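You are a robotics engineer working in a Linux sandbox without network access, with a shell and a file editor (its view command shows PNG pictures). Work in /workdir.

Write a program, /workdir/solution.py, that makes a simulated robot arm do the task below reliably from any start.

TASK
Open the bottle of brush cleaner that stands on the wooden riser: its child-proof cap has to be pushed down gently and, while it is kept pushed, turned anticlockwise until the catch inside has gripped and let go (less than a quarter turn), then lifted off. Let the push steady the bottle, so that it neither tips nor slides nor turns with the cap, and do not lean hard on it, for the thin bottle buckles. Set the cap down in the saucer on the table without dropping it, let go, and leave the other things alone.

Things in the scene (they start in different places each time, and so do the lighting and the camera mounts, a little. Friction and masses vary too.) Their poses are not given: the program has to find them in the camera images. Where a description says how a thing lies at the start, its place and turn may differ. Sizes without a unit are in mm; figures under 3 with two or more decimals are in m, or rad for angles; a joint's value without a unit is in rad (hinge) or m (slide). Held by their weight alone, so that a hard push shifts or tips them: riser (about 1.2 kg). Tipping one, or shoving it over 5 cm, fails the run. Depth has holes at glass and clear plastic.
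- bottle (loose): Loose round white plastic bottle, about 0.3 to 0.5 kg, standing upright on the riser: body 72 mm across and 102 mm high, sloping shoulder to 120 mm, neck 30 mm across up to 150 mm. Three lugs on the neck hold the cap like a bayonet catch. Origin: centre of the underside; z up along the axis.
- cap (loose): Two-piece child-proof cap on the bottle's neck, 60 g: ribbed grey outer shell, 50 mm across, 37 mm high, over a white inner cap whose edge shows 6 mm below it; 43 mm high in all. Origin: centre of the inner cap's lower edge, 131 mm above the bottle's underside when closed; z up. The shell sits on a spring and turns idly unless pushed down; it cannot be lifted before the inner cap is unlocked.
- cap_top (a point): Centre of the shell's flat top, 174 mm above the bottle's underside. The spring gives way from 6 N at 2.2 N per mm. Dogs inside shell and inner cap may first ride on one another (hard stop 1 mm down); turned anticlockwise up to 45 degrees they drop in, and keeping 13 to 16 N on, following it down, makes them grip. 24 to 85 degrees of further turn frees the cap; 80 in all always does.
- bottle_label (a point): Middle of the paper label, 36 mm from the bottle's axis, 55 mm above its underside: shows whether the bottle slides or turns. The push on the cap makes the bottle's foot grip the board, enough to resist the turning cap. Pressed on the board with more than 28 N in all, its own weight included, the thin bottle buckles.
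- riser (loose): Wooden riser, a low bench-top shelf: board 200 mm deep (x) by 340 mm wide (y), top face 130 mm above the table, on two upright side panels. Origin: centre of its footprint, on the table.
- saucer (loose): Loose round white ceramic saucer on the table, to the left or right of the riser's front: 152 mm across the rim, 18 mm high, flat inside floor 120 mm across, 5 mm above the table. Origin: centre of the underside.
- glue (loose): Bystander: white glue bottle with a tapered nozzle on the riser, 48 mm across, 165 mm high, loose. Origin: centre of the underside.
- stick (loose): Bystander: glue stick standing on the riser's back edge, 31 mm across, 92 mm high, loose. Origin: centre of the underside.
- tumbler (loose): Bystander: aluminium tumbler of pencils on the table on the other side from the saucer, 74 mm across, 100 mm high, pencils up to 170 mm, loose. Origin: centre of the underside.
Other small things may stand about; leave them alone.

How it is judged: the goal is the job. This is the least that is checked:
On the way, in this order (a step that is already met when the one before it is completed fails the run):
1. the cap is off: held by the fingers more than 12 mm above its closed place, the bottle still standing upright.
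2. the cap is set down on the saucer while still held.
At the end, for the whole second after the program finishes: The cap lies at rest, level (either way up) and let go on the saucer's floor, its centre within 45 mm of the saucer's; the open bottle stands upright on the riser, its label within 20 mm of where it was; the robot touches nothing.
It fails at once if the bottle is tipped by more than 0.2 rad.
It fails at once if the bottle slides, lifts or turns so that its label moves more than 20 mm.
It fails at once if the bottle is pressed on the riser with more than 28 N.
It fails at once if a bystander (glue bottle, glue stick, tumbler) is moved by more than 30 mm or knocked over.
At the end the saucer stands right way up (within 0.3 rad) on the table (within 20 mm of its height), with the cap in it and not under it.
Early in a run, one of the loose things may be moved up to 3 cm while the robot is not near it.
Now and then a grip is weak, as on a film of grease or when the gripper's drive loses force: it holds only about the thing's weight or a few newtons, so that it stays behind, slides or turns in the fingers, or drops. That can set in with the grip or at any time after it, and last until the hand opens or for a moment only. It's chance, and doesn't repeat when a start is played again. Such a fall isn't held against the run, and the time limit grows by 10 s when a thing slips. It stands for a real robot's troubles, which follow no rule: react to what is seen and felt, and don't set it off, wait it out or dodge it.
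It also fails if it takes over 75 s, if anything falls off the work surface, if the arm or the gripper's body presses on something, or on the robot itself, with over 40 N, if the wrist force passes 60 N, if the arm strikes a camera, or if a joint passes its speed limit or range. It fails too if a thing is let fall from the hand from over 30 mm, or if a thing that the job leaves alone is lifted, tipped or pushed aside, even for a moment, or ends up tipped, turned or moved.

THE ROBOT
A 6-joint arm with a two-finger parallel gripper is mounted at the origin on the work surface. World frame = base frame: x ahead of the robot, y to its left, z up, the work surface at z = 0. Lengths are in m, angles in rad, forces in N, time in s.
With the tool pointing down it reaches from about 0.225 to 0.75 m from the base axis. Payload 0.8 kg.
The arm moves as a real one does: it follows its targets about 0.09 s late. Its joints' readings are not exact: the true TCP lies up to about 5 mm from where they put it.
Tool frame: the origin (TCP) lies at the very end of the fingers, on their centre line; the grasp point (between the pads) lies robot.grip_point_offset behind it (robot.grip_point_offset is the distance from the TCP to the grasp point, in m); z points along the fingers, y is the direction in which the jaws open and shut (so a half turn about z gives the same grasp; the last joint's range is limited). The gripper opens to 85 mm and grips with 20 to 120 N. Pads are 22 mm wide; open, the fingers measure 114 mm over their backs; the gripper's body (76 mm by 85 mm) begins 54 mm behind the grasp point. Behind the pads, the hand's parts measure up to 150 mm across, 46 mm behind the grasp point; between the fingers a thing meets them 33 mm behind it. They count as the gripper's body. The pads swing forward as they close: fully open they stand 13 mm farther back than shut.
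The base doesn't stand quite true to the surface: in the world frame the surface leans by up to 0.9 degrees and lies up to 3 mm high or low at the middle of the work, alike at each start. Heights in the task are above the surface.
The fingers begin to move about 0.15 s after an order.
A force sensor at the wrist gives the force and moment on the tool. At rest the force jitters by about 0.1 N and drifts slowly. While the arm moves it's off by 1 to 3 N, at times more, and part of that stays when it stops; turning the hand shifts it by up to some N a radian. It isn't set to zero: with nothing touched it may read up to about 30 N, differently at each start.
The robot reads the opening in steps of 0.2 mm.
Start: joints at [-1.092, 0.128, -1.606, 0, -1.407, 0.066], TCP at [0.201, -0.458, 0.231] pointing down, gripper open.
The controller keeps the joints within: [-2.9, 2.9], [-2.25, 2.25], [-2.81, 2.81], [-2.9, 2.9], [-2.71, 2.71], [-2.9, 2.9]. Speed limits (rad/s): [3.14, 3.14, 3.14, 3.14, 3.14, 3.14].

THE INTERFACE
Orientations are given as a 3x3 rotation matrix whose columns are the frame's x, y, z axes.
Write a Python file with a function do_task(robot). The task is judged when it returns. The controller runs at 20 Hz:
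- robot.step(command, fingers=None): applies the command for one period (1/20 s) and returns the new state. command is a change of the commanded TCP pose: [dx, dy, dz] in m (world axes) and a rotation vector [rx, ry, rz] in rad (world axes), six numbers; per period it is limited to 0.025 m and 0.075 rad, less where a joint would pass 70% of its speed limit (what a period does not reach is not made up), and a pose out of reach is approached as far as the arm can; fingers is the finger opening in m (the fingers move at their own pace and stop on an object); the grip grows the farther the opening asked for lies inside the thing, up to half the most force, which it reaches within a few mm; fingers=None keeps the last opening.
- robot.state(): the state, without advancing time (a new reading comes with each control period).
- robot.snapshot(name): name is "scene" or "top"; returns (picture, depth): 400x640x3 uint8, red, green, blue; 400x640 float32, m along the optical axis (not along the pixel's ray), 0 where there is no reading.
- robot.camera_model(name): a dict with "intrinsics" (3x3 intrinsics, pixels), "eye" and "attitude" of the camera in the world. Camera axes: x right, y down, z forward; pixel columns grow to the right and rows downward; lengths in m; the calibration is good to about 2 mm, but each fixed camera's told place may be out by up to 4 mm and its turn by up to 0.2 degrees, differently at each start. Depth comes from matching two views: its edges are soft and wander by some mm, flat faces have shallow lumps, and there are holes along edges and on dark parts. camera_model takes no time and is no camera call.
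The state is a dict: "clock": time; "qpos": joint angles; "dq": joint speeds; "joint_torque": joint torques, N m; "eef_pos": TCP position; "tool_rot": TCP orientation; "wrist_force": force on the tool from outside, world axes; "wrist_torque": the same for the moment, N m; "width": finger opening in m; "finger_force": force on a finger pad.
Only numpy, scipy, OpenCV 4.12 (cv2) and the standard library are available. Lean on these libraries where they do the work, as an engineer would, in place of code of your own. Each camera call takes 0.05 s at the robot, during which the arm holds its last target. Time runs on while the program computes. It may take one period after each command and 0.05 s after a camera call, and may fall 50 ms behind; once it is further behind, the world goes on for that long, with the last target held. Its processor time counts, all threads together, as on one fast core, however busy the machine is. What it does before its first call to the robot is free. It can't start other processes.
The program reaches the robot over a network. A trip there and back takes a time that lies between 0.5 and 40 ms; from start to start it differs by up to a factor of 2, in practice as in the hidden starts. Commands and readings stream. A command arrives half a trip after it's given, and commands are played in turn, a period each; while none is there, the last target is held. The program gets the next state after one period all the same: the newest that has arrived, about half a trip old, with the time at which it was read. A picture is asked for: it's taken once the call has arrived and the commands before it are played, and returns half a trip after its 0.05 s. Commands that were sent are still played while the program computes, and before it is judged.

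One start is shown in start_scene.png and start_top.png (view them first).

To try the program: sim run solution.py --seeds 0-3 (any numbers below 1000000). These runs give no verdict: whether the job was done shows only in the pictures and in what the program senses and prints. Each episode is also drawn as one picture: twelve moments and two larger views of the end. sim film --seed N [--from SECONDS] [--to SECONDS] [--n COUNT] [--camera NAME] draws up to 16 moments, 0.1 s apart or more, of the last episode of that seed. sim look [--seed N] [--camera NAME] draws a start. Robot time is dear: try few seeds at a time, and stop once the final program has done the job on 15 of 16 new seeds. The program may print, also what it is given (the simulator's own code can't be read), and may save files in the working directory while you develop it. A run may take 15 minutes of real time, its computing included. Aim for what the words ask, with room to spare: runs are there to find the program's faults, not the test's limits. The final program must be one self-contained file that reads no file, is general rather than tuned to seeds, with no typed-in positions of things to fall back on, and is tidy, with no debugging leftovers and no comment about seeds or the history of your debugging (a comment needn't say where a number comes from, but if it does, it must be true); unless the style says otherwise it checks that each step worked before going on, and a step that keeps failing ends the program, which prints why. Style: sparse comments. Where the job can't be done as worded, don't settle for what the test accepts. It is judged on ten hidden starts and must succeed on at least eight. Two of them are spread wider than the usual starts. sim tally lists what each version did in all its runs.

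View /workdir/start_scene.png

View /workdir/start_top.png

```bash
cd /workdir; ls -la; sim --help; sim run --help; nproc; python3 -c "import numpy,scipy,cv2;print(numpy.__version__,scipy.__version__,cv2.__version__)"; python3 -c "import matplotlib"
```

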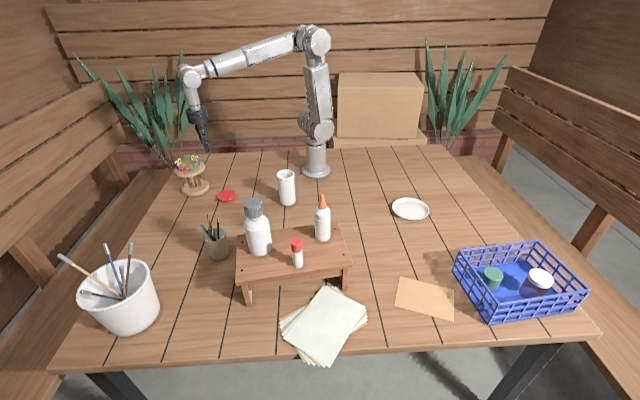

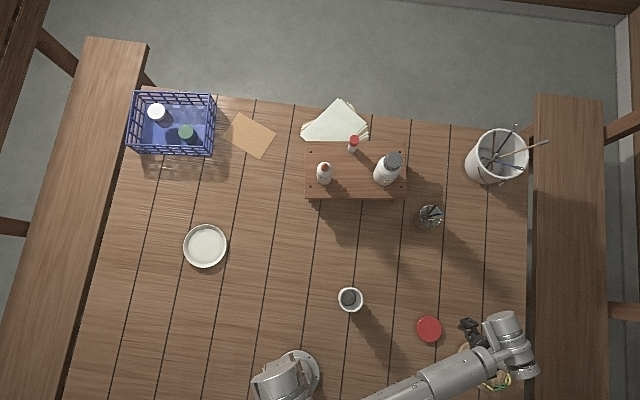

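```text
total 756
drwxr-xr-x  3 agent agent   4096 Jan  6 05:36 .
drwxr-xr-x 23 root  root    4096 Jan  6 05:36 ..
drwxr-xr-x  2 agent agent   4096 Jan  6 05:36 pics
-rw-r--r--  1 agent agent 377272 Jan  1  1970 start_scene.png
-rw-r--r--  1 agent agent 379915 Jan  1  1970 start_top.png
usage: sim [-h] {run,look,film,tally} ...

positional arguments:
  {run,look,film,tally}

options:
  -h, --help            show this help message and exit
usage: sim run [-h] [--seeds SEEDS] [--film] program

positional arguments:
  program

options:
  -h, --help     show this help message and exit
  --seeds SEEDS
  --film
4
2.3.5 1.16.1 4.12.0
Traceback (most recent call last):
  File "<string>", line 1, in <module>
    import matplotlib
ModuleNotFoundError: No module named 'matplotlib'
```

```bash
cd /workdir; ls -la . pics; sim tally; mkdir -p data; cat > probe.py <<'E'
import numpy as np, pickle, time
def do_task(robot):
    d={'state':robot.state(),'gpo':robot.grip_point_offset}
    for n in ('scene','top'):
        d[n]=[robot.snapshot(n) for _ in range(3)]
        d[n+'_m']=robot.camera_model(n)
    print(d['state'],d['gpo'],d['scene_m'],d['top_m'],[a for a in dir(robot) if a[0]!='_'])
    f='/workdir/data/p%d.pkl'%int(abs(d['top_m']['eye'][0])*1e6)
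    print(f)
    pickle.dump(d,open(f,'wb'))
E
time sim run probe.py --seeds 0-5; ls data pics
```

```text
.:
total 756
drwxr-xr-x  3 agent agent   4096 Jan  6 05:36 .
drwxr-xr-x 23 root  root    4096 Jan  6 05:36 ..
drwxr-xr-x  2 agent agent   4096 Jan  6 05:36 pics
-rw-r--r--  1 agent agent 377272 Jan  1  1970 start_scene.png
-rw-r--r--  1 agent agent 379915 Jan  1  1970 start_top.png

pics:
total 8
drwxr-xr-x 2 agent agent 4096 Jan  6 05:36 .
drwxr-xr-x 3 agent agent 4096 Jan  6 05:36 ..
no runs yet
seed 0: ran (1.77 s)
  peaks (forces smoothed over 0.04 s; joint_speed as a share of its limit): {'wrist_N': 0.02, 'joint_speed': 0.0}
  printed:
    {'clock': 0.0, 'qpos': array([-1.09231095e+00,  1.28222259e-01, -1.60728536e+00,  1.44522974e-04,
           -1.40699168e+00,  6.58658257e-02]), 'dq': array([ 0.00040877, -0.00067268, -0.00078169, -0.00027241, -0.00207467,
            0.00017417]), 'joint_torque': array([-2.64851182e-02, -1.76456125e+01,  1.27133204e+01, -5.24105104e-01,
           -9.93945198e-03,  4.23081349e-03]), 'eef_pos': array([ 0.20045893, -0.45770372,  0.23086842]), 'tool_rot': array([[ 4.01171827e-01, -9.16002773e-01, -2.90873243e-04],
           [-9.16002364e-01, -4.01171923e-01,  8.70469159e-04],
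           [-9.14042342e-04, -8.27671239e-05, -9.99999579e-01]]), 'wrist_force': array([  7.29696712,  14.30882459, -23.9854004 ]), 'wrist_torque': array([ 0.44961792, -0.02271816,  0.12372796]), 'finger_force': 0.0, 'width': 0.08536200000000001} 0.0187 {'intrinsics': array([[305.28467621,   0.        , 319.61984206],
           [  0.        , 305.28467621, 206.01644594],
           [  0.        ,   0.        ,   1.        ]]), 'eye': array([ 1.38809992, -0.06580389,  0.79396625]), 'attitude': array([[ 0.04318543,  0.58502911, -0.80986169],
           [ 0.99897059, -0.01402052,  0.04314139],
           [ 0.01388429, -0.81089109, -0.58503236]])} {'intrinsics': array([[373.13781334,   0.        , 320.56780817],
           [  0.        , 373.13781334, 196.50566663],
           [  0.        ,   0.        ,   1.        ]]), 'eye': array([ 0.31651229, -0.02657346,  1.31847021]), 'attitude': array([[ 0.01226848, -0.981094  ,  0.19314257],
           [-0.99990121, -0.0107122 ,  0.00909999],
           [-0.00685896, -0.19323514, -0.9811285 ]])} ['IKError', 'camera_model', 'grip_point_offset', 'snapshot', 'state', 'step']
    /workdir/data/p316512.pkl
seed 1: ran (1.83 s)
  peaks (forces smoothed over 0.04 s; joint_speed as a share of its limit): {'wrist_N': 0.02, 'joint_speed': 0.0}
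  printed:
    {'clock': 0.0, 'qpos': array([-1.09229512e+00,  1.28236768e-01, -1.60730744e+00,  1.28764925e-04,
           -1.40698720e+00,  6.59076996e-02]), 'dq': array([-1.00484879e-04, -3.13697779e-04, -6.73076116e-04,  3.43235731e-06,
           -6.57584992e-04,  8.16729876e-04]), 'joint_torque': array([-2.42098789e-02, -1.76593709e+01,  1.27185133e+01, -5.22546954e-01,
            1.65466088e-03,  9.80452740e-03]), 'eef_pos': array([ 0.20045872, -0.45769639,  0.23085189]), 'tool_rot': array([[ 4.01150311e-01, -9.16012187e-01, -3.19475101e-04],
           [-9.16011755e-01, -4.01150433e-01,  8.91813341e-04],
           [-9.45069463e-04, -6.51082511e-05, -9.99999551e-01]]), 'wrist_force': array([  2.20929787, -13.43849356,  -6.17949549]), 'wrist_torque': array([0.03557616, 0.00388657, 0.01116659]), 'finger_force': 0.0, 'width': 0.08536200000000001} 0.0187 {'intrinsics': array([[305.28467621,   0.        , 319.61984206],
           [  0.        , 305.28467621, 206.01644594],
           [  0.        ,   0.        ,   1.        ]]), 'eye': array([ 1.37139366, -0.04565948,  0.79653434]), 'attitude': array([[ 0.03540934,  0.60998516, -0.7916213 ],
           [ 0.9993354 , -0.02847349,  0.02276013],
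           [-0.00865688, -0.79190111, -0.61058799]])} {'intrinsics': array([[373.13781334,   0.        , 320.56780817],
           [  0.        , 373.13781334, 196.50566663],
           [  0.        ,   0.        ,   1.        ]]), 'eye': array([ 0.31829106, -0.00652236,  1.30209803]), 'attitude': array([[-0.12536505, -0.97198818,  0.19880287],
           [-0.99207997,  0.12439508, -0.01741227],
           [-0.00780558, -0.19941124, -0.97988481]])} ['IKError', 'camera_model', 'grip_point_offset', 'snapshot', 'state', 'step']
    /workdir/data/p318291.pkl
seed 2: ran (1.81 s)
  peaks (forces smoothed over 0.04 s; joint_speed as a share of its limit): {'wrist_N': 0.02, 'joint_speed': 0.0}
  printed:
    {'clock': 0.0, 'qpos': array([-1.09227381e+00,  1.28237309e-01, -1.60729725e+00,  1.43046688e-04,
           -1.40700443e+00,  6.59204003e-02]), 'dq': array([-0.00019232, -0.00077348,  0.00042408,  0.00029978, -0.00101441,
           -0.00036732]), 'joint_torque': array([-2.64474265e-02, -1.76686194e+01,  1.27129104e+01, -5.24314266e-01,
           -8.98741977e-03, -7.52379465e-03]), 'eef_pos': array([ 0.20047158, -0.45768885,  0.23085561]), 'tool_rot': array([[ 4.01156061e-01, -9.16009672e-01, -3.10477812e-04],
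           [-9.16009228e-01, -4.01156173e-01,  9.05026622e-04],
           [-9.53563230e-04, -7.86563736e-05, -9.99999542e-01]]), 'wrist_force': array([ -0.54303583,  -5.28741521, -20.52972462]), 'wrist_torque': array([ 0.14127161, -0.30238197,  0.07482981]), 'finger_force': 0.0, 'width': 0.08536200000000001} 0.0187 {'intrinsics': array([[305.28467621,   0.        , 319.61984206],
           [  0.        , 305.28467621, 206.01644594],
           [  0.        ,   0.        ,   1.        ]]), 'eye': array([ 1.36125084, -0.04115083,  0.79075877]), 'attitude': array([[ 3.10058061e-02,  5.87285027e-01, -8.08786089e-01],
           [ 9.99271837e-01, -2.12098959e-04,  3.81542990e-02],
           [ 2.22359058e-02, -8.09380165e-01, -5.86863964e-01]])} {'intrinsics': array([[373.13781334,   0.        , 320.56780817],
           [  0.        , 373.13781334, 196.50566663],
           [  0.        ,   0.        ,   1.        ]]), 'eye': array([ 0.31435311, -0.03421594,  1.30090358]), 'attitude': array([[ 0.00249711, -0.98125915,  0.19267652],
           [-0.99926737,  0.00490985,  0.03795538],
           [-0.03819007, -0.19263014, -0.98052799]])} ['IKError', 'camera_model', 'grip_point_offset', 'snapshot', 'state', 'step']
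    /workdir/data/p314353.pkl
seed 3: ran (1.84 s)
  peaks (forces smoothed over 0.04 s; joint_speed as a share of its limit): {'wrist_N': 0.02, 'joint_speed': 0.0}
  printed:
    {'clock': 0.0, 'qpos': array([-1.09228917e+00,  1.28234461e-01, -1.60731307e+00,  1.41247604e-04,
           -1.40696590e+00,  6.58993581e-02]), 'dq': array([-3.13595801e-04, -7.55689102e-05,  3.63698166e-05,  4.46374626e-04,
           -1.60611169e-03, -1.94383069e-04]), 'joint_torque': array([-3.52289241e-02, -1.76841579e+01,  1.27105467e+01, -5.12543217e-01,
           -4.03633325e-03, -1.47063481e-03]), 'eef_pos': array([ 0.20046673, -0.45769728,  0.23084995]), 'tool_rot': array([[ 4.01161546e-01, -9.16007273e-01, -3.00267840e-04],
           [-9.16006852e-01, -4.01161651e-01,  8.81518145e-04],
           [-9.27932974e-04, -7.85837835e-05, -9.99999566e-01]]), 'wrist_force': array([ 6.69227071, -0.14750625,  0.38942028]), 'wrist_torque': array([-0.00869771, -0.08615304,  0.05589621]), 'finger_force': 0.0, 'width': 0.08536200000000001} 0.0187 {'intrinsics': array([[305.28467621,   0.        , 319.61984206],
           [  0.        , 305.28467621, 206.01644594],
           [  0.        ,   0.        ,   1.        ]]), 'eye': array([ 1.37760898, -0.04181662,  0.79123597]), 'attitude': array([[ 0.01613255,  0.57789997, -0.81594814],
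           [ 0.99985951, -0.00561087,  0.01579482],
           [ 0.00454965, -0.81608832, -0.5779093 ]])} {'intrinsics': array([[373.13781334,   0.        , 320.56780817],
           [  0.        , 373.13781334, 196.50566663],
           [  0.        ,   0.        ,   1.        ]]), 'eye': array([ 0.3436009 , -0.03811875,  1.33410917]), 'attitude': array([[ 0.01466707, -0.98818386,  0.15256975],
           [-0.99980763, -0.01250689,  0.01510878],
           [-0.01302208, -0.152762  , -0.98817721]])} ['IKError', 'camera_model', 'grip_point_offset', 'snapshot', 'state', 'step']
    /workdir/data/p343600.pkl
seed 4: ran (1.78 s)
  peaks (forces smoothed over 0.04 s; joint_speed as a share of its limit): {'wrist_N': 0.02, 'joint_speed': 0.0}
  printed:
    {'clock': 0.0, 'qpos': array([-1.09229139e+00,  1.28237434e-01, -1.60730172e+00,  1.53941500e-04,
           -1.40698390e+00,  6.58982789e-02]), 'dq': array([-3.99716360e-05, -2.69130236e-04, -2.53686111e-04, -2.94632435e-04,
           -1.80052564e-03,  3.49346065e-04]), 'joint_torque': array([-2.82772020e-02, -1.76767601e+01,  1.27104997e+01, -5.20153517e-01,
           -1.83705929e-02, -5.70750079e-03]), 'eef_pos': array([ 0.20046847, -0.45769482,  0.23085305]), 'tool_rot': array([[ 4.01158600e-01, -9.16008565e-01, -2.93585029e-04],
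           [-9.16008132e-01, -4.01158697e-01,  8.95839263e-04],
           [-9.38370626e-04, -9.04473501e-05, -9.99999556e-01]]), 'wrist_force': array([-16.51878795,  -1.27189264,  -5.05974487]), 'wrist_torque': array([-0.06921746,  0.44911124,  0.12065581]), 'finger_force': 0.0, 'width': 0.08536200000000001} 0.0187 {'intrinsics': array([[305.28467621,   0.        , 319.61984206],
           [  0.        , 305.28467621, 206.01644594],
           [  0.        ,   0.        ,   1.        ]]), 'eye': array([ 1.40129759, -0.05050166,  0.78366435]), 'attitude': array([[ 0.0169232 ,  0.547683  , -0.83651475],
           [ 0.99957433,  0.01061795,  0.02717378],
           [ 0.02376469, -0.83661854, -0.54727018]])} {'intrinsics': array([[373.13781334,   0.        , 320.56780817],
           [  0.        , 373.13781334, 196.50566663],
           [  0.        ,   0.        ,   1.        ]]), 'eye': array([ 0.33465153, -0.03560139,  1.32647418]), 'attitude': array([[-0.02561521, -0.98080216,  0.19331575],
           [-0.99958932,  0.02761487,  0.00765604],
           [-0.01284745, -0.19304025, -0.98110673]])} ['IKError', 'camera_model', 'grip_point_offset', 'snapshot', 'state', 'step']
    /workdir/data/p334651.pkl
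seed 5: ran (1.84 s)
  peaks (forces smoothed over 0.04 s; joint_speed as a share of its limit): {'wrist_N': 0.02, 'joint_speed': 0.0}
  printed:
    {'clock': 0.0, 'qpos': array([-1.09228797e+00,  1.28220648e-01, -1.60730584e+00,  1.17105581e-04,
           -1.40698089e+00,  6.58783870e-02]), 'dq': array([ 0.00024062,  0.00033369, -0.00040325, -0.0006232 , -0.00123367,
            0.00016259]), 'joint_torque': array([-2.72393869e-02, -1.76959899e+01,  1.26999907e+01, -5.15317640e-01,
           -2.11866056e-02,  4.91868951e-03]), 'eef_pos': array([ 0.20046022, -0.4576991 ,  0.23086115]), 'tool_rot': array([[ 4.01185460e-01, -9.15996793e-01, -3.18630705e-04],
           [-9.15996386e-01, -4.01185582e-01,  8.65188299e-04],
           [-9.20339752e-04, -5.52363912e-05, -9.99999575e-01]]), 'wrist_force': array([  3.39248941, -16.87303219,  -3.25646883]), 'wrist_torque': array([-1.15207288, -0.14112907, -0.47373339]), 'finger_force': 0.0, 'width': 0.08536200000000001} 0.0187 {'intrinsics': array([[305.28467621,   0.        , 319.61984206],
           [  0.        , 305.28467621, 206.01644594],
           [  0.        ,   0.        ,   1.        ]]), 'eye': array([ 1.39931043, -0.04586015,  0.79149724]), 'attitude': array([[ 0.02072083,  0.57196604, -0.82001554],
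           [ 0.9997649 , -0.00661405,  0.02064954],
           [ 0.00638721, -0.82025063, -0.57196862]])} {'intrinsics': array([[373.13781334,   0.        , 320.56780817],
           [  0.        , 373.13781334, 196.50566663],
           [  0.        ,   0.        ,   1.        ]]), 'eye': array([ 0.32119663, -0.02706745,  1.33368326]), 'attitude': array([[-0.00551507, -0.982965  ,  0.18371005],
           [-0.9999823 ,  0.00583151,  0.00118228],
           [-0.00223345, -0.18370028, -0.98297977]])} ['IKError', 'camera_model', 'grip_point_offset', 'snapshot', 'state', 'step']
    /workdir/data/p321196.pkl
6 run
data:
p314353.pkl
p316512.pkl
p318291.pkl
p321196.pkl
p334651.pkl
p343600.pkl

pics:

real	0m11.480s
user	0m0.029s
sys	0m0.004s
```

```bash
cd /workdir; cat > viz.py <<'E'
import numpy as np,pickle,glob,cv2
def cloud(dep,m):
    K=m['intrinsics'];v,u=np.mgrid[:400,:640]
    p=np.stack([(u-K[0,2])/K[0,0]*dep,(v-K[1,2])/K[1,1]*dep,dep],-1)
    return p@m['attitude'].T+m['eye']
if __name__=='__main__':
  fs=['316512','318291','314353','343600','334651','321196']
  D=[pickle.load(open('data/p%s.pkl'%f,'rb')) for f in fs]
  for n in('top','scene'):
    cv2.imwrite('all_%s.png'%n,np.vstack([np.hstack([d[n][0][0][...,::-1] for d in D[i:i+2]]) for i in(0,2,4)]))
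  d=D[0];rows=[]
  for n,sl in(('top',np.s_[110:330,160:480]),('scene',np.s_[100:320,160:480])):
    im,dep=d[n][0];P=cloud(dep,d[n+'_m'])
    h=cv2.applyColorMap(np.clip((P[...,2]+.02)/.35*255,0,255).astype('u1'),cv2.COLORMAP_TURBO);h[dep==0]=0
    rows.append(cv2.resize(np.hstack([im[sl][...,::-1],h[sl]]),None,fx=3,fy=3,interpolation=0))
    a,b=d[n][0][1][sl],d[n][1][1][sl];k=(a>0)&(b>0);print(n,np.median(abs(a-b)[k]))
  cv2.imwrite('h.png',np.vstack(rows))
E
python3 viz.py
```

View /workdir/all_top.png

View /workdir/all_scene.png

View /workdir/h.png

```text
top 0.0028014183
scene 0.003059268
```

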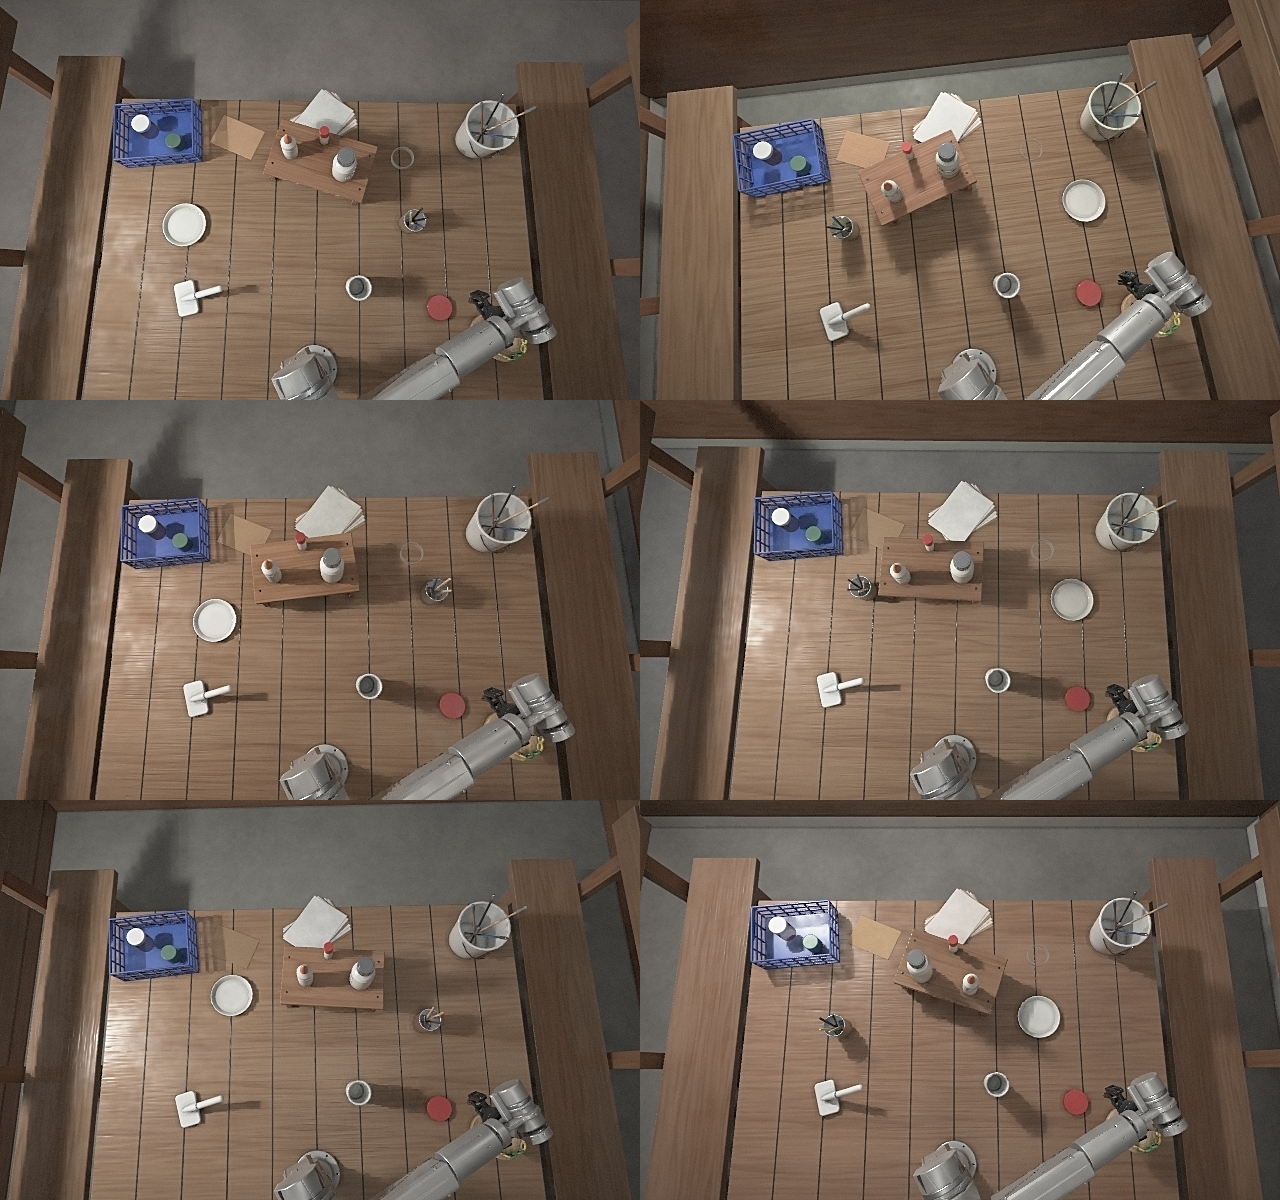

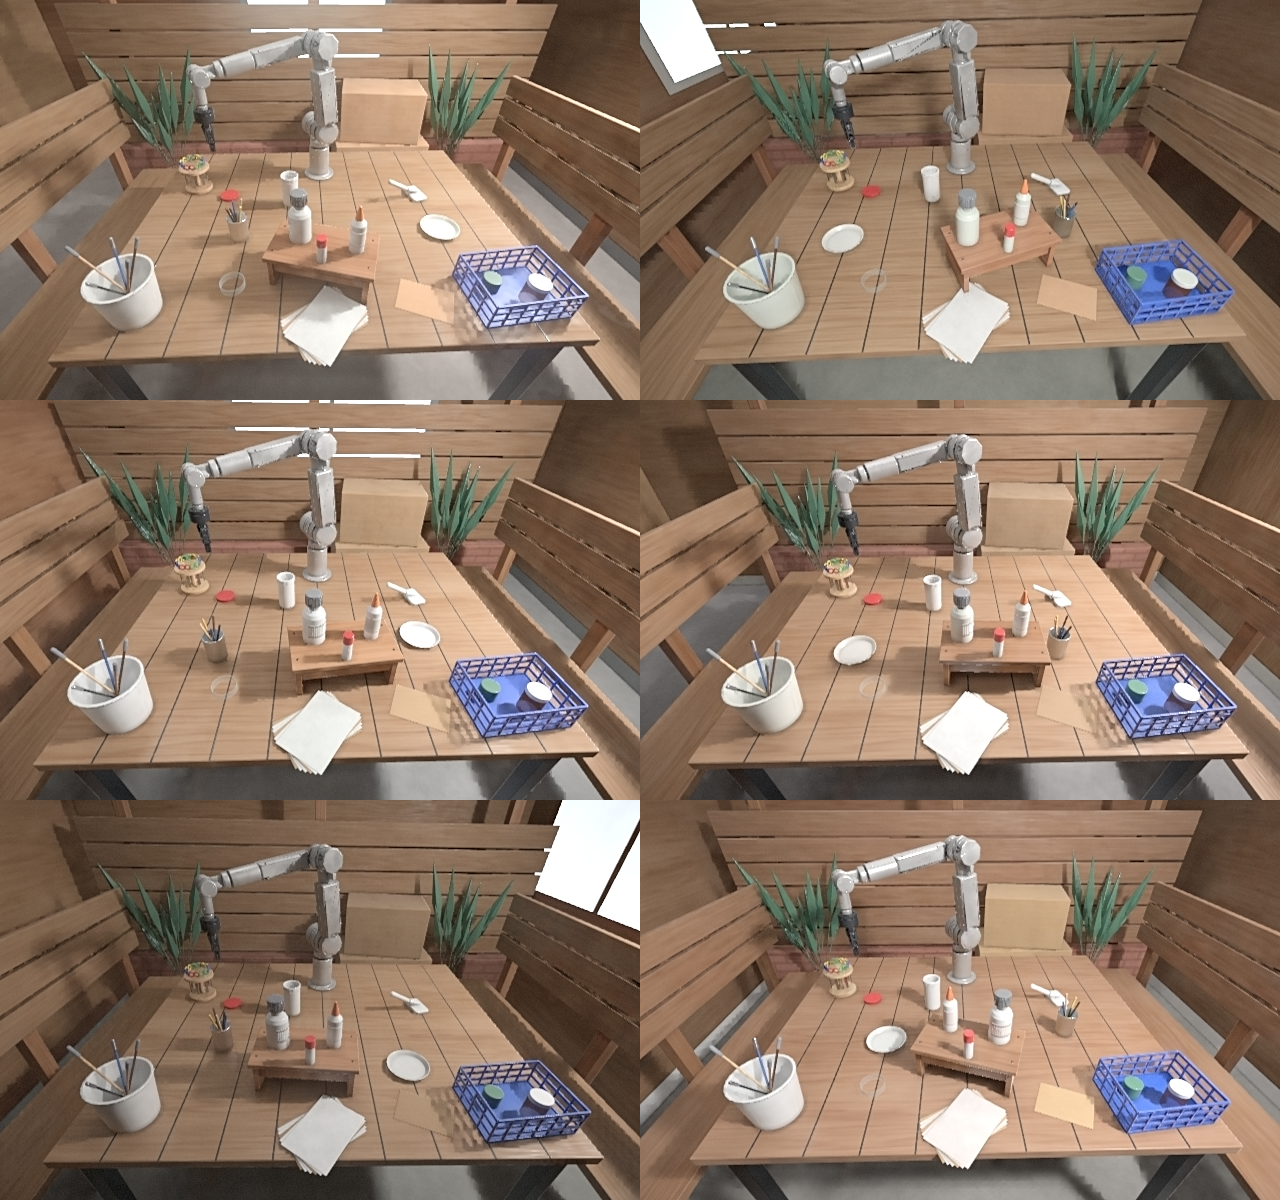

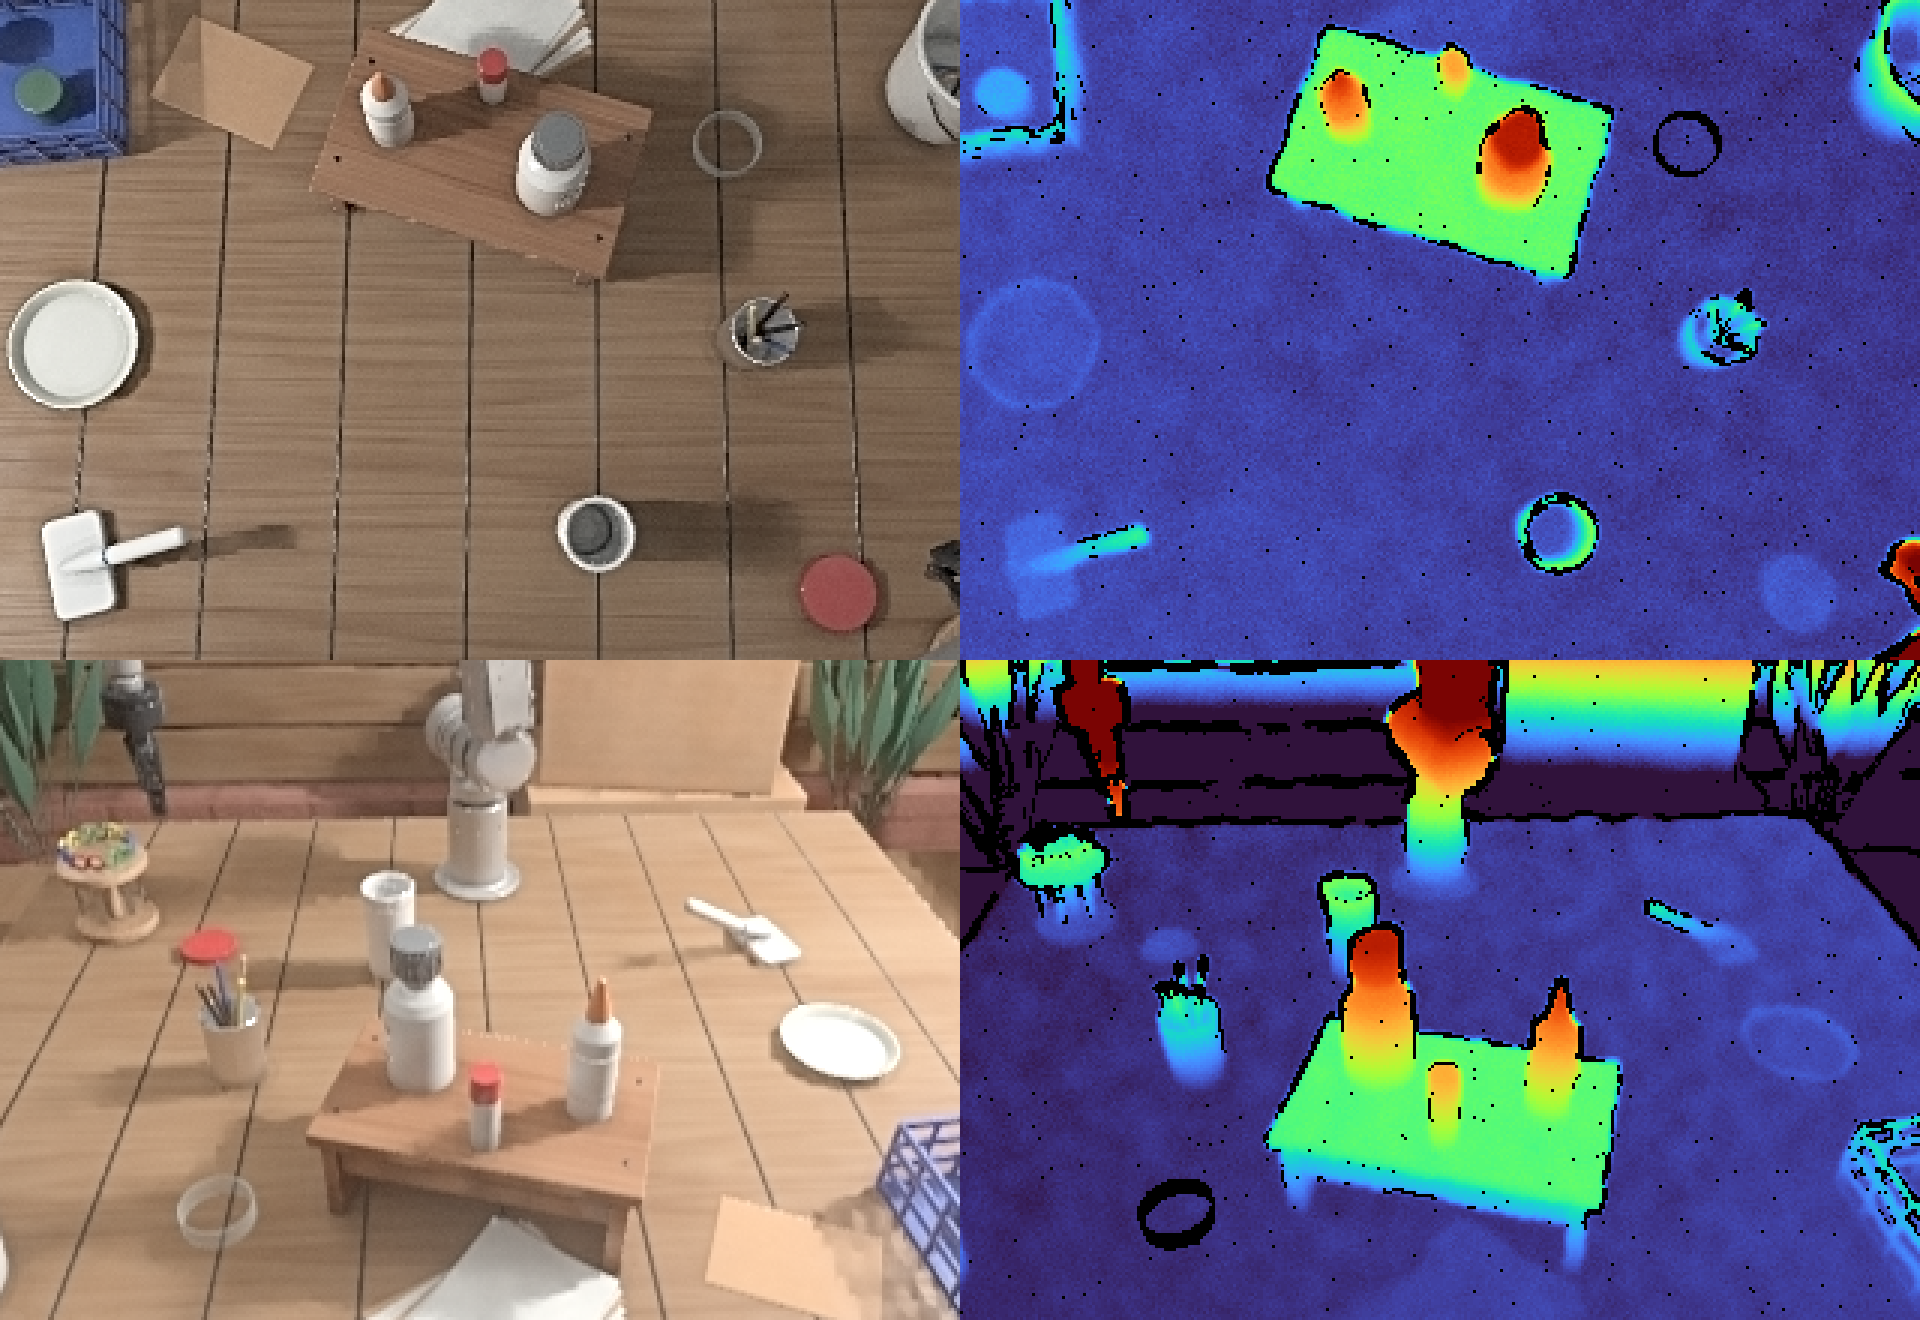

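```bash
cd /workdir; cat > vision.py <<'E'
import cv2
import numpy as np
from scipy import ndimage
from scipy.optimize import least_squares
from scipy.spatial.transform import Rotation

RISER_H = 0.130
CAP_TOP = RISER_H + 0.174
CAP_R, CAP_H = 0.025, 0.043
BODY_R = 0.036
SAUCER_R, SAUCER_H, SAUCER_FLOOR = 0.076, 0.018, 0.005

CELL = 0.003
GRID_LO, GRID_SHAPE = np.array([0.0, -0.75]), (310, 500)


class Failure(Exception):
    pass


class View:
    """One camera's averaged picture as world points with heights above the table."""

    def __init__(self, robot, name, plane=None, frames=2):
        shots = [robot.snapshot(name) for _ in range(frames)]
        model = robot.camera_model(name)
        self.K, self.eye, self.R = (np.asarray(model[k]) for k in ("intrinsics", "eye", "attitude"))
        self.rgb = np.mean([s[0] for s in shots], 0, dtype=np.float32)
        depths = np.array([s[1] for s in shots])
        depth = depths.sum(0) / np.maximum((depths > 0).sum(0), 1)
        v, u = np.indices(depth.shape)
        self.rays = np.dstack([u, v, np.ones_like(u)]) @ (self.R @ np.linalg.inv(self.K)).T
        self.xyz = self.eye + self.rays * depth[..., None]
        self.xy = self.xyz[..., :2]
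        self.valid = (depth > 0) & (self.xy[..., 0] > 0) & (self.distance((0, 0)) < 0.92)
        self.plane = self.fit_table() if plane is None else plane
        self.height = self.xyz[..., 2] - self.xy @ self.plane[:2] - self.plane[2]
        hsv = cv2.cvtColor(self.rgb, cv2.COLOR_RGB2HSV)
        self.saturation, self.value = hsv[..., 1], hsv[..., 2]

    def fit_table(self):
        p = self.xyz[self.valid & (abs(self.xyz[..., 2]) < 0.03)][::12]
        A = np.c_[p[:, :2], np.ones(len(p))]
        return least_squares(lambda c: A @ c - p[:, 2], np.zeros(3), lambda c: A, loss="cauchy", f_scale=0.003).x

    def distance(self, xy):
        return np.hypot(self.xy[..., 0] - xy[0], self.xy[..., 1] - xy[1])

    def sample(self, image, xy, height):
        """Values of image where points at a height above the table appear."""
        p = np.dstack([xy, xy @ self.plane[:2] + self.plane[2] + height])
        q = ((p - self.eye) @ self.R @ self.K.T).astype(np.float32)
        return cv2.remap(image.astype(np.float32), q[..., 0] / q[..., 2], q[..., 1] / q[..., 2], cv2.INTER_LINEAR)


def blobs(mask, least):
    count, labels, stats, _ = cv2.connectedComponentsWithStats(mask.astype(np.uint8))
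    order = np.argsort(-stats[1:, cv2.CC_STAT_AREA]) + 1
    return [labels == i for i in order if stats[i, cv2.CC_STAT_AREA] >= least]


def find_riser(view):
    """Outline of the board."""
    level = ndimage.binary_opening(view.valid & (abs(view.height - RISER_H) < 0.01), iterations=2)
    for blob in blobs(level, 800):
        return cv2.boxPoints(cv2.minAreaRect(view.xy[blob].astype(np.float32)))
    raise Failure("the riser is not in view")


def find_closed_cap(view, riser):
    """The widest flat thing at the cap's height over the riser."""
    for blob in blobs(view.valid & (abs(view.height - CAP_TOP) < 0.009) & (view.saturation < 0.35), 80):
        centre, radius = cv2.minEnclosingCircle(view.xy[blob].astype(np.float32))
        if 0.018 < radius < 0.036 and cv2.pointPolygonTest(riser, centre, True) > -0.01:
            return np.array(centre)
    raise Failure("the bottle's cap is not in view")


def fit_bottle(view, guess):
    """Axis of the bottle, from the wall of its body."""
    band = view.valid & (abs(view.height - RISER_H - 0.06) < 0.035)
    centre = np.asarray(guess)
    for reach in (0.075, 0.046):
        p = view.xy[band & (view.distance(centre) < reach)]
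        if len(p) < 60:
            raise Failure("the bottle is not where it was seen")
        away = np.median(p, 0) - view.eye[:2]
        start = np.median(p, 0) + 0.03 * away / np.linalg.norm(away)
        centre = least_squares(lambda c: np.linalg.norm(p - c, axis=1) - BODY_R, start,
                               loss="cauchy", f_scale=0.002).x
    return centre


def ring(inner, outer):
    n = int(0.1 / CELL)
    r = np.hypot(*np.mgrid[-n:n + 1, -n:n + 1]) * CELL
    kernel = ((r >= inner) & (r < outer)).astype(np.float32)
    return kernel / kernel.sum()


def find_saucer(view, near=None):
    """Centre of the best pale disc with a raised rim, or None."""
    grid = GRID_LO + np.dstack(np.indices(GRID_SHAPE)) * CELL
    low = view.valid & (abs(view.height - 0.008) < 0.025)
    pale = view.sample(low & (view.saturation < 0.2) & (view.value > 60), grid, SAUCER_H)
    height = view.sample(np.where(low, view.height, 0), grid, SAUCER_H)
    disc = cv2.filter2D(pale, -1, ring(0.03, SAUCER_R) - ring(SAUCER_R + 0.003, SAUCER_R + 0.018))
    rim = cv2.filter2D(height, -1, ring(0.066, SAUCER_R) - (ring(0.04, 0.058) + ring(0.084, 0.096)) / 2)
    score = disc + np.clip(rim / 0.008, -1, 1)
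    if near is not None:
        score[np.linalg.norm(grid - near, axis=2) > 0.06] = 0
    best = np.unravel_index(score.argmax(), score.shape)
    global DBG; s2=score.copy(); s2[np.linalg.norm(grid-grid[best],axis=2)<.08]=0; DBG=(disc[best],rim[best],score[best],s2.max())
    return grid[best] if score[best] > 0.9 else None
E
cat > off.py <<'E'
import pickle,time,vision
from vision import *
np.set_printoptions(precision=4,suppress=True)
class R:
    def __init__(s,f): s.d=pickle.load(open(f,'rb'));s.i=0
    def snapshot(s,n): s.i+=1;return s.d[n][s.i%3]
    def camera_model(s,n): return s.d[n+'_m']
if __name__=='__main__':
 for f in ['316512','318291','314353','343600','334651','321196']:
    r=R('data/p%s.pkl'%f);t=time.process_time()
    a=View(r,'top');b=View(r,'scene');t1=time.process_time()-t
    ri=find_riser(a);c=find_closed_cap(a,ri)
    print(a.plane,b.plane,'cap',c,find_closed_cap(b,ri),'body',fit_bottle(a,c),fit_bottle(b,c))
    print('   top h',[np.median(v.height[(v.distance(c)<.015)&(v.height>.28)&v.valid]).round(4) for v in(a,b)],find_saucer(a),np.array(vision.DBG),find_saucer(b),np.array(vision.DBG),round(t1,2),round(time.process_time()-t,2))
E
python3 off.py
```

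```text
[-0.0045  0.0074  0.0044] [-0.0014  0.011  -0.0022] cap [ 0.6364 -0.0884] [ 0.6355 -0.0873] body [ 0.6366 -0.0891] [ 0.6376 -0.0887]
   top h [np.float64(0.3042), np.float64(0.3053)] [0.468 0.462] [0.9827 0.0076 1.9386 0.9547] [0.468 0.462] [0.8805 0.0071 1.7645 0.6505] 0.08 0.19
[-0.0027  0.0111 -0.0073] [ 0.0002  0.0092 -0.0063] cap [0.6621 0.0013] [ 0.6669 -0.0021] body [0.6599 0.0022] [ 0.6666 -0.005 ]
   top h [np.float64(0.3049), np.float64(0.305)] [ 0.513 -0.459] [0.974  0.0073 1.8855 1.0745] [ 0.522 -0.462] [0.9228 0.007  1.7954 0.6999] 0.05 0.15
[-0.0023  0.0089  0.0022] [-0.0032  0.0105  0.0021] cap [ 0.6224 -0.026 ] [ 0.6263 -0.0238] body [ 0.6272 -0.0234] [ 0.6244 -0.0242]
   top h [np.float64(0.3036), np.float64(0.3021)] [0.486 0.387] [0.9791 0.0076 1.9336 0.7116] [0.486 0.384] [0.8599 0.0074 1.7806 0.6914] 0.03 0.13
[-0.0036  0.0044  0.0001] [-0.0005  0.0069 -0.0048] cap [ 0.6088 -0.0213] [ 0.612  -0.0199] body [ 0.6088 -0.0226] [ 0.6102 -0.0198]
   top h [np.float64(0.3036), np.float64(0.3028)] [ 0.543 -0.414] [0.9753 0.0081 1.9753 0.8711] [ 0.546 -0.411] [0.9274 0.0067 1.7608 0.5911] 0.04 0.14
[-0.0025  0.009  -0.0017] [-0.0045  0.0076  0.0042] cap [ 0.6261 -0.1589] [ 0.6287 -0.1591] body [ 0.6274 -0.1568] [ 0.6282 -0.1582]
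   top h [np.float64(0.303), np.float64(0.3044)] [0.609 0.294] [0.973  0.0078 1.9524 1.022 ] [0.609 0.294] [0.9664 0.0081 1.9664 0.5388] 0.03 0.13
[-0.0022  0.0077 -0.0015] [-0.0023  0.0062  0.0001] cap [0.6282 0.101 ] [0.6324 0.1031] body [0.6322 0.1058] [0.6339 0.1023]
   top h [np.float64(0.3035), np.float64(0.3028)] [ 0.495 -0.303] [0.9775 0.0064 1.7734 0.8827] [ 0.501 -0.303] [0.9169 0.0065 1.7237 0.6131] 0.04 0.13
```

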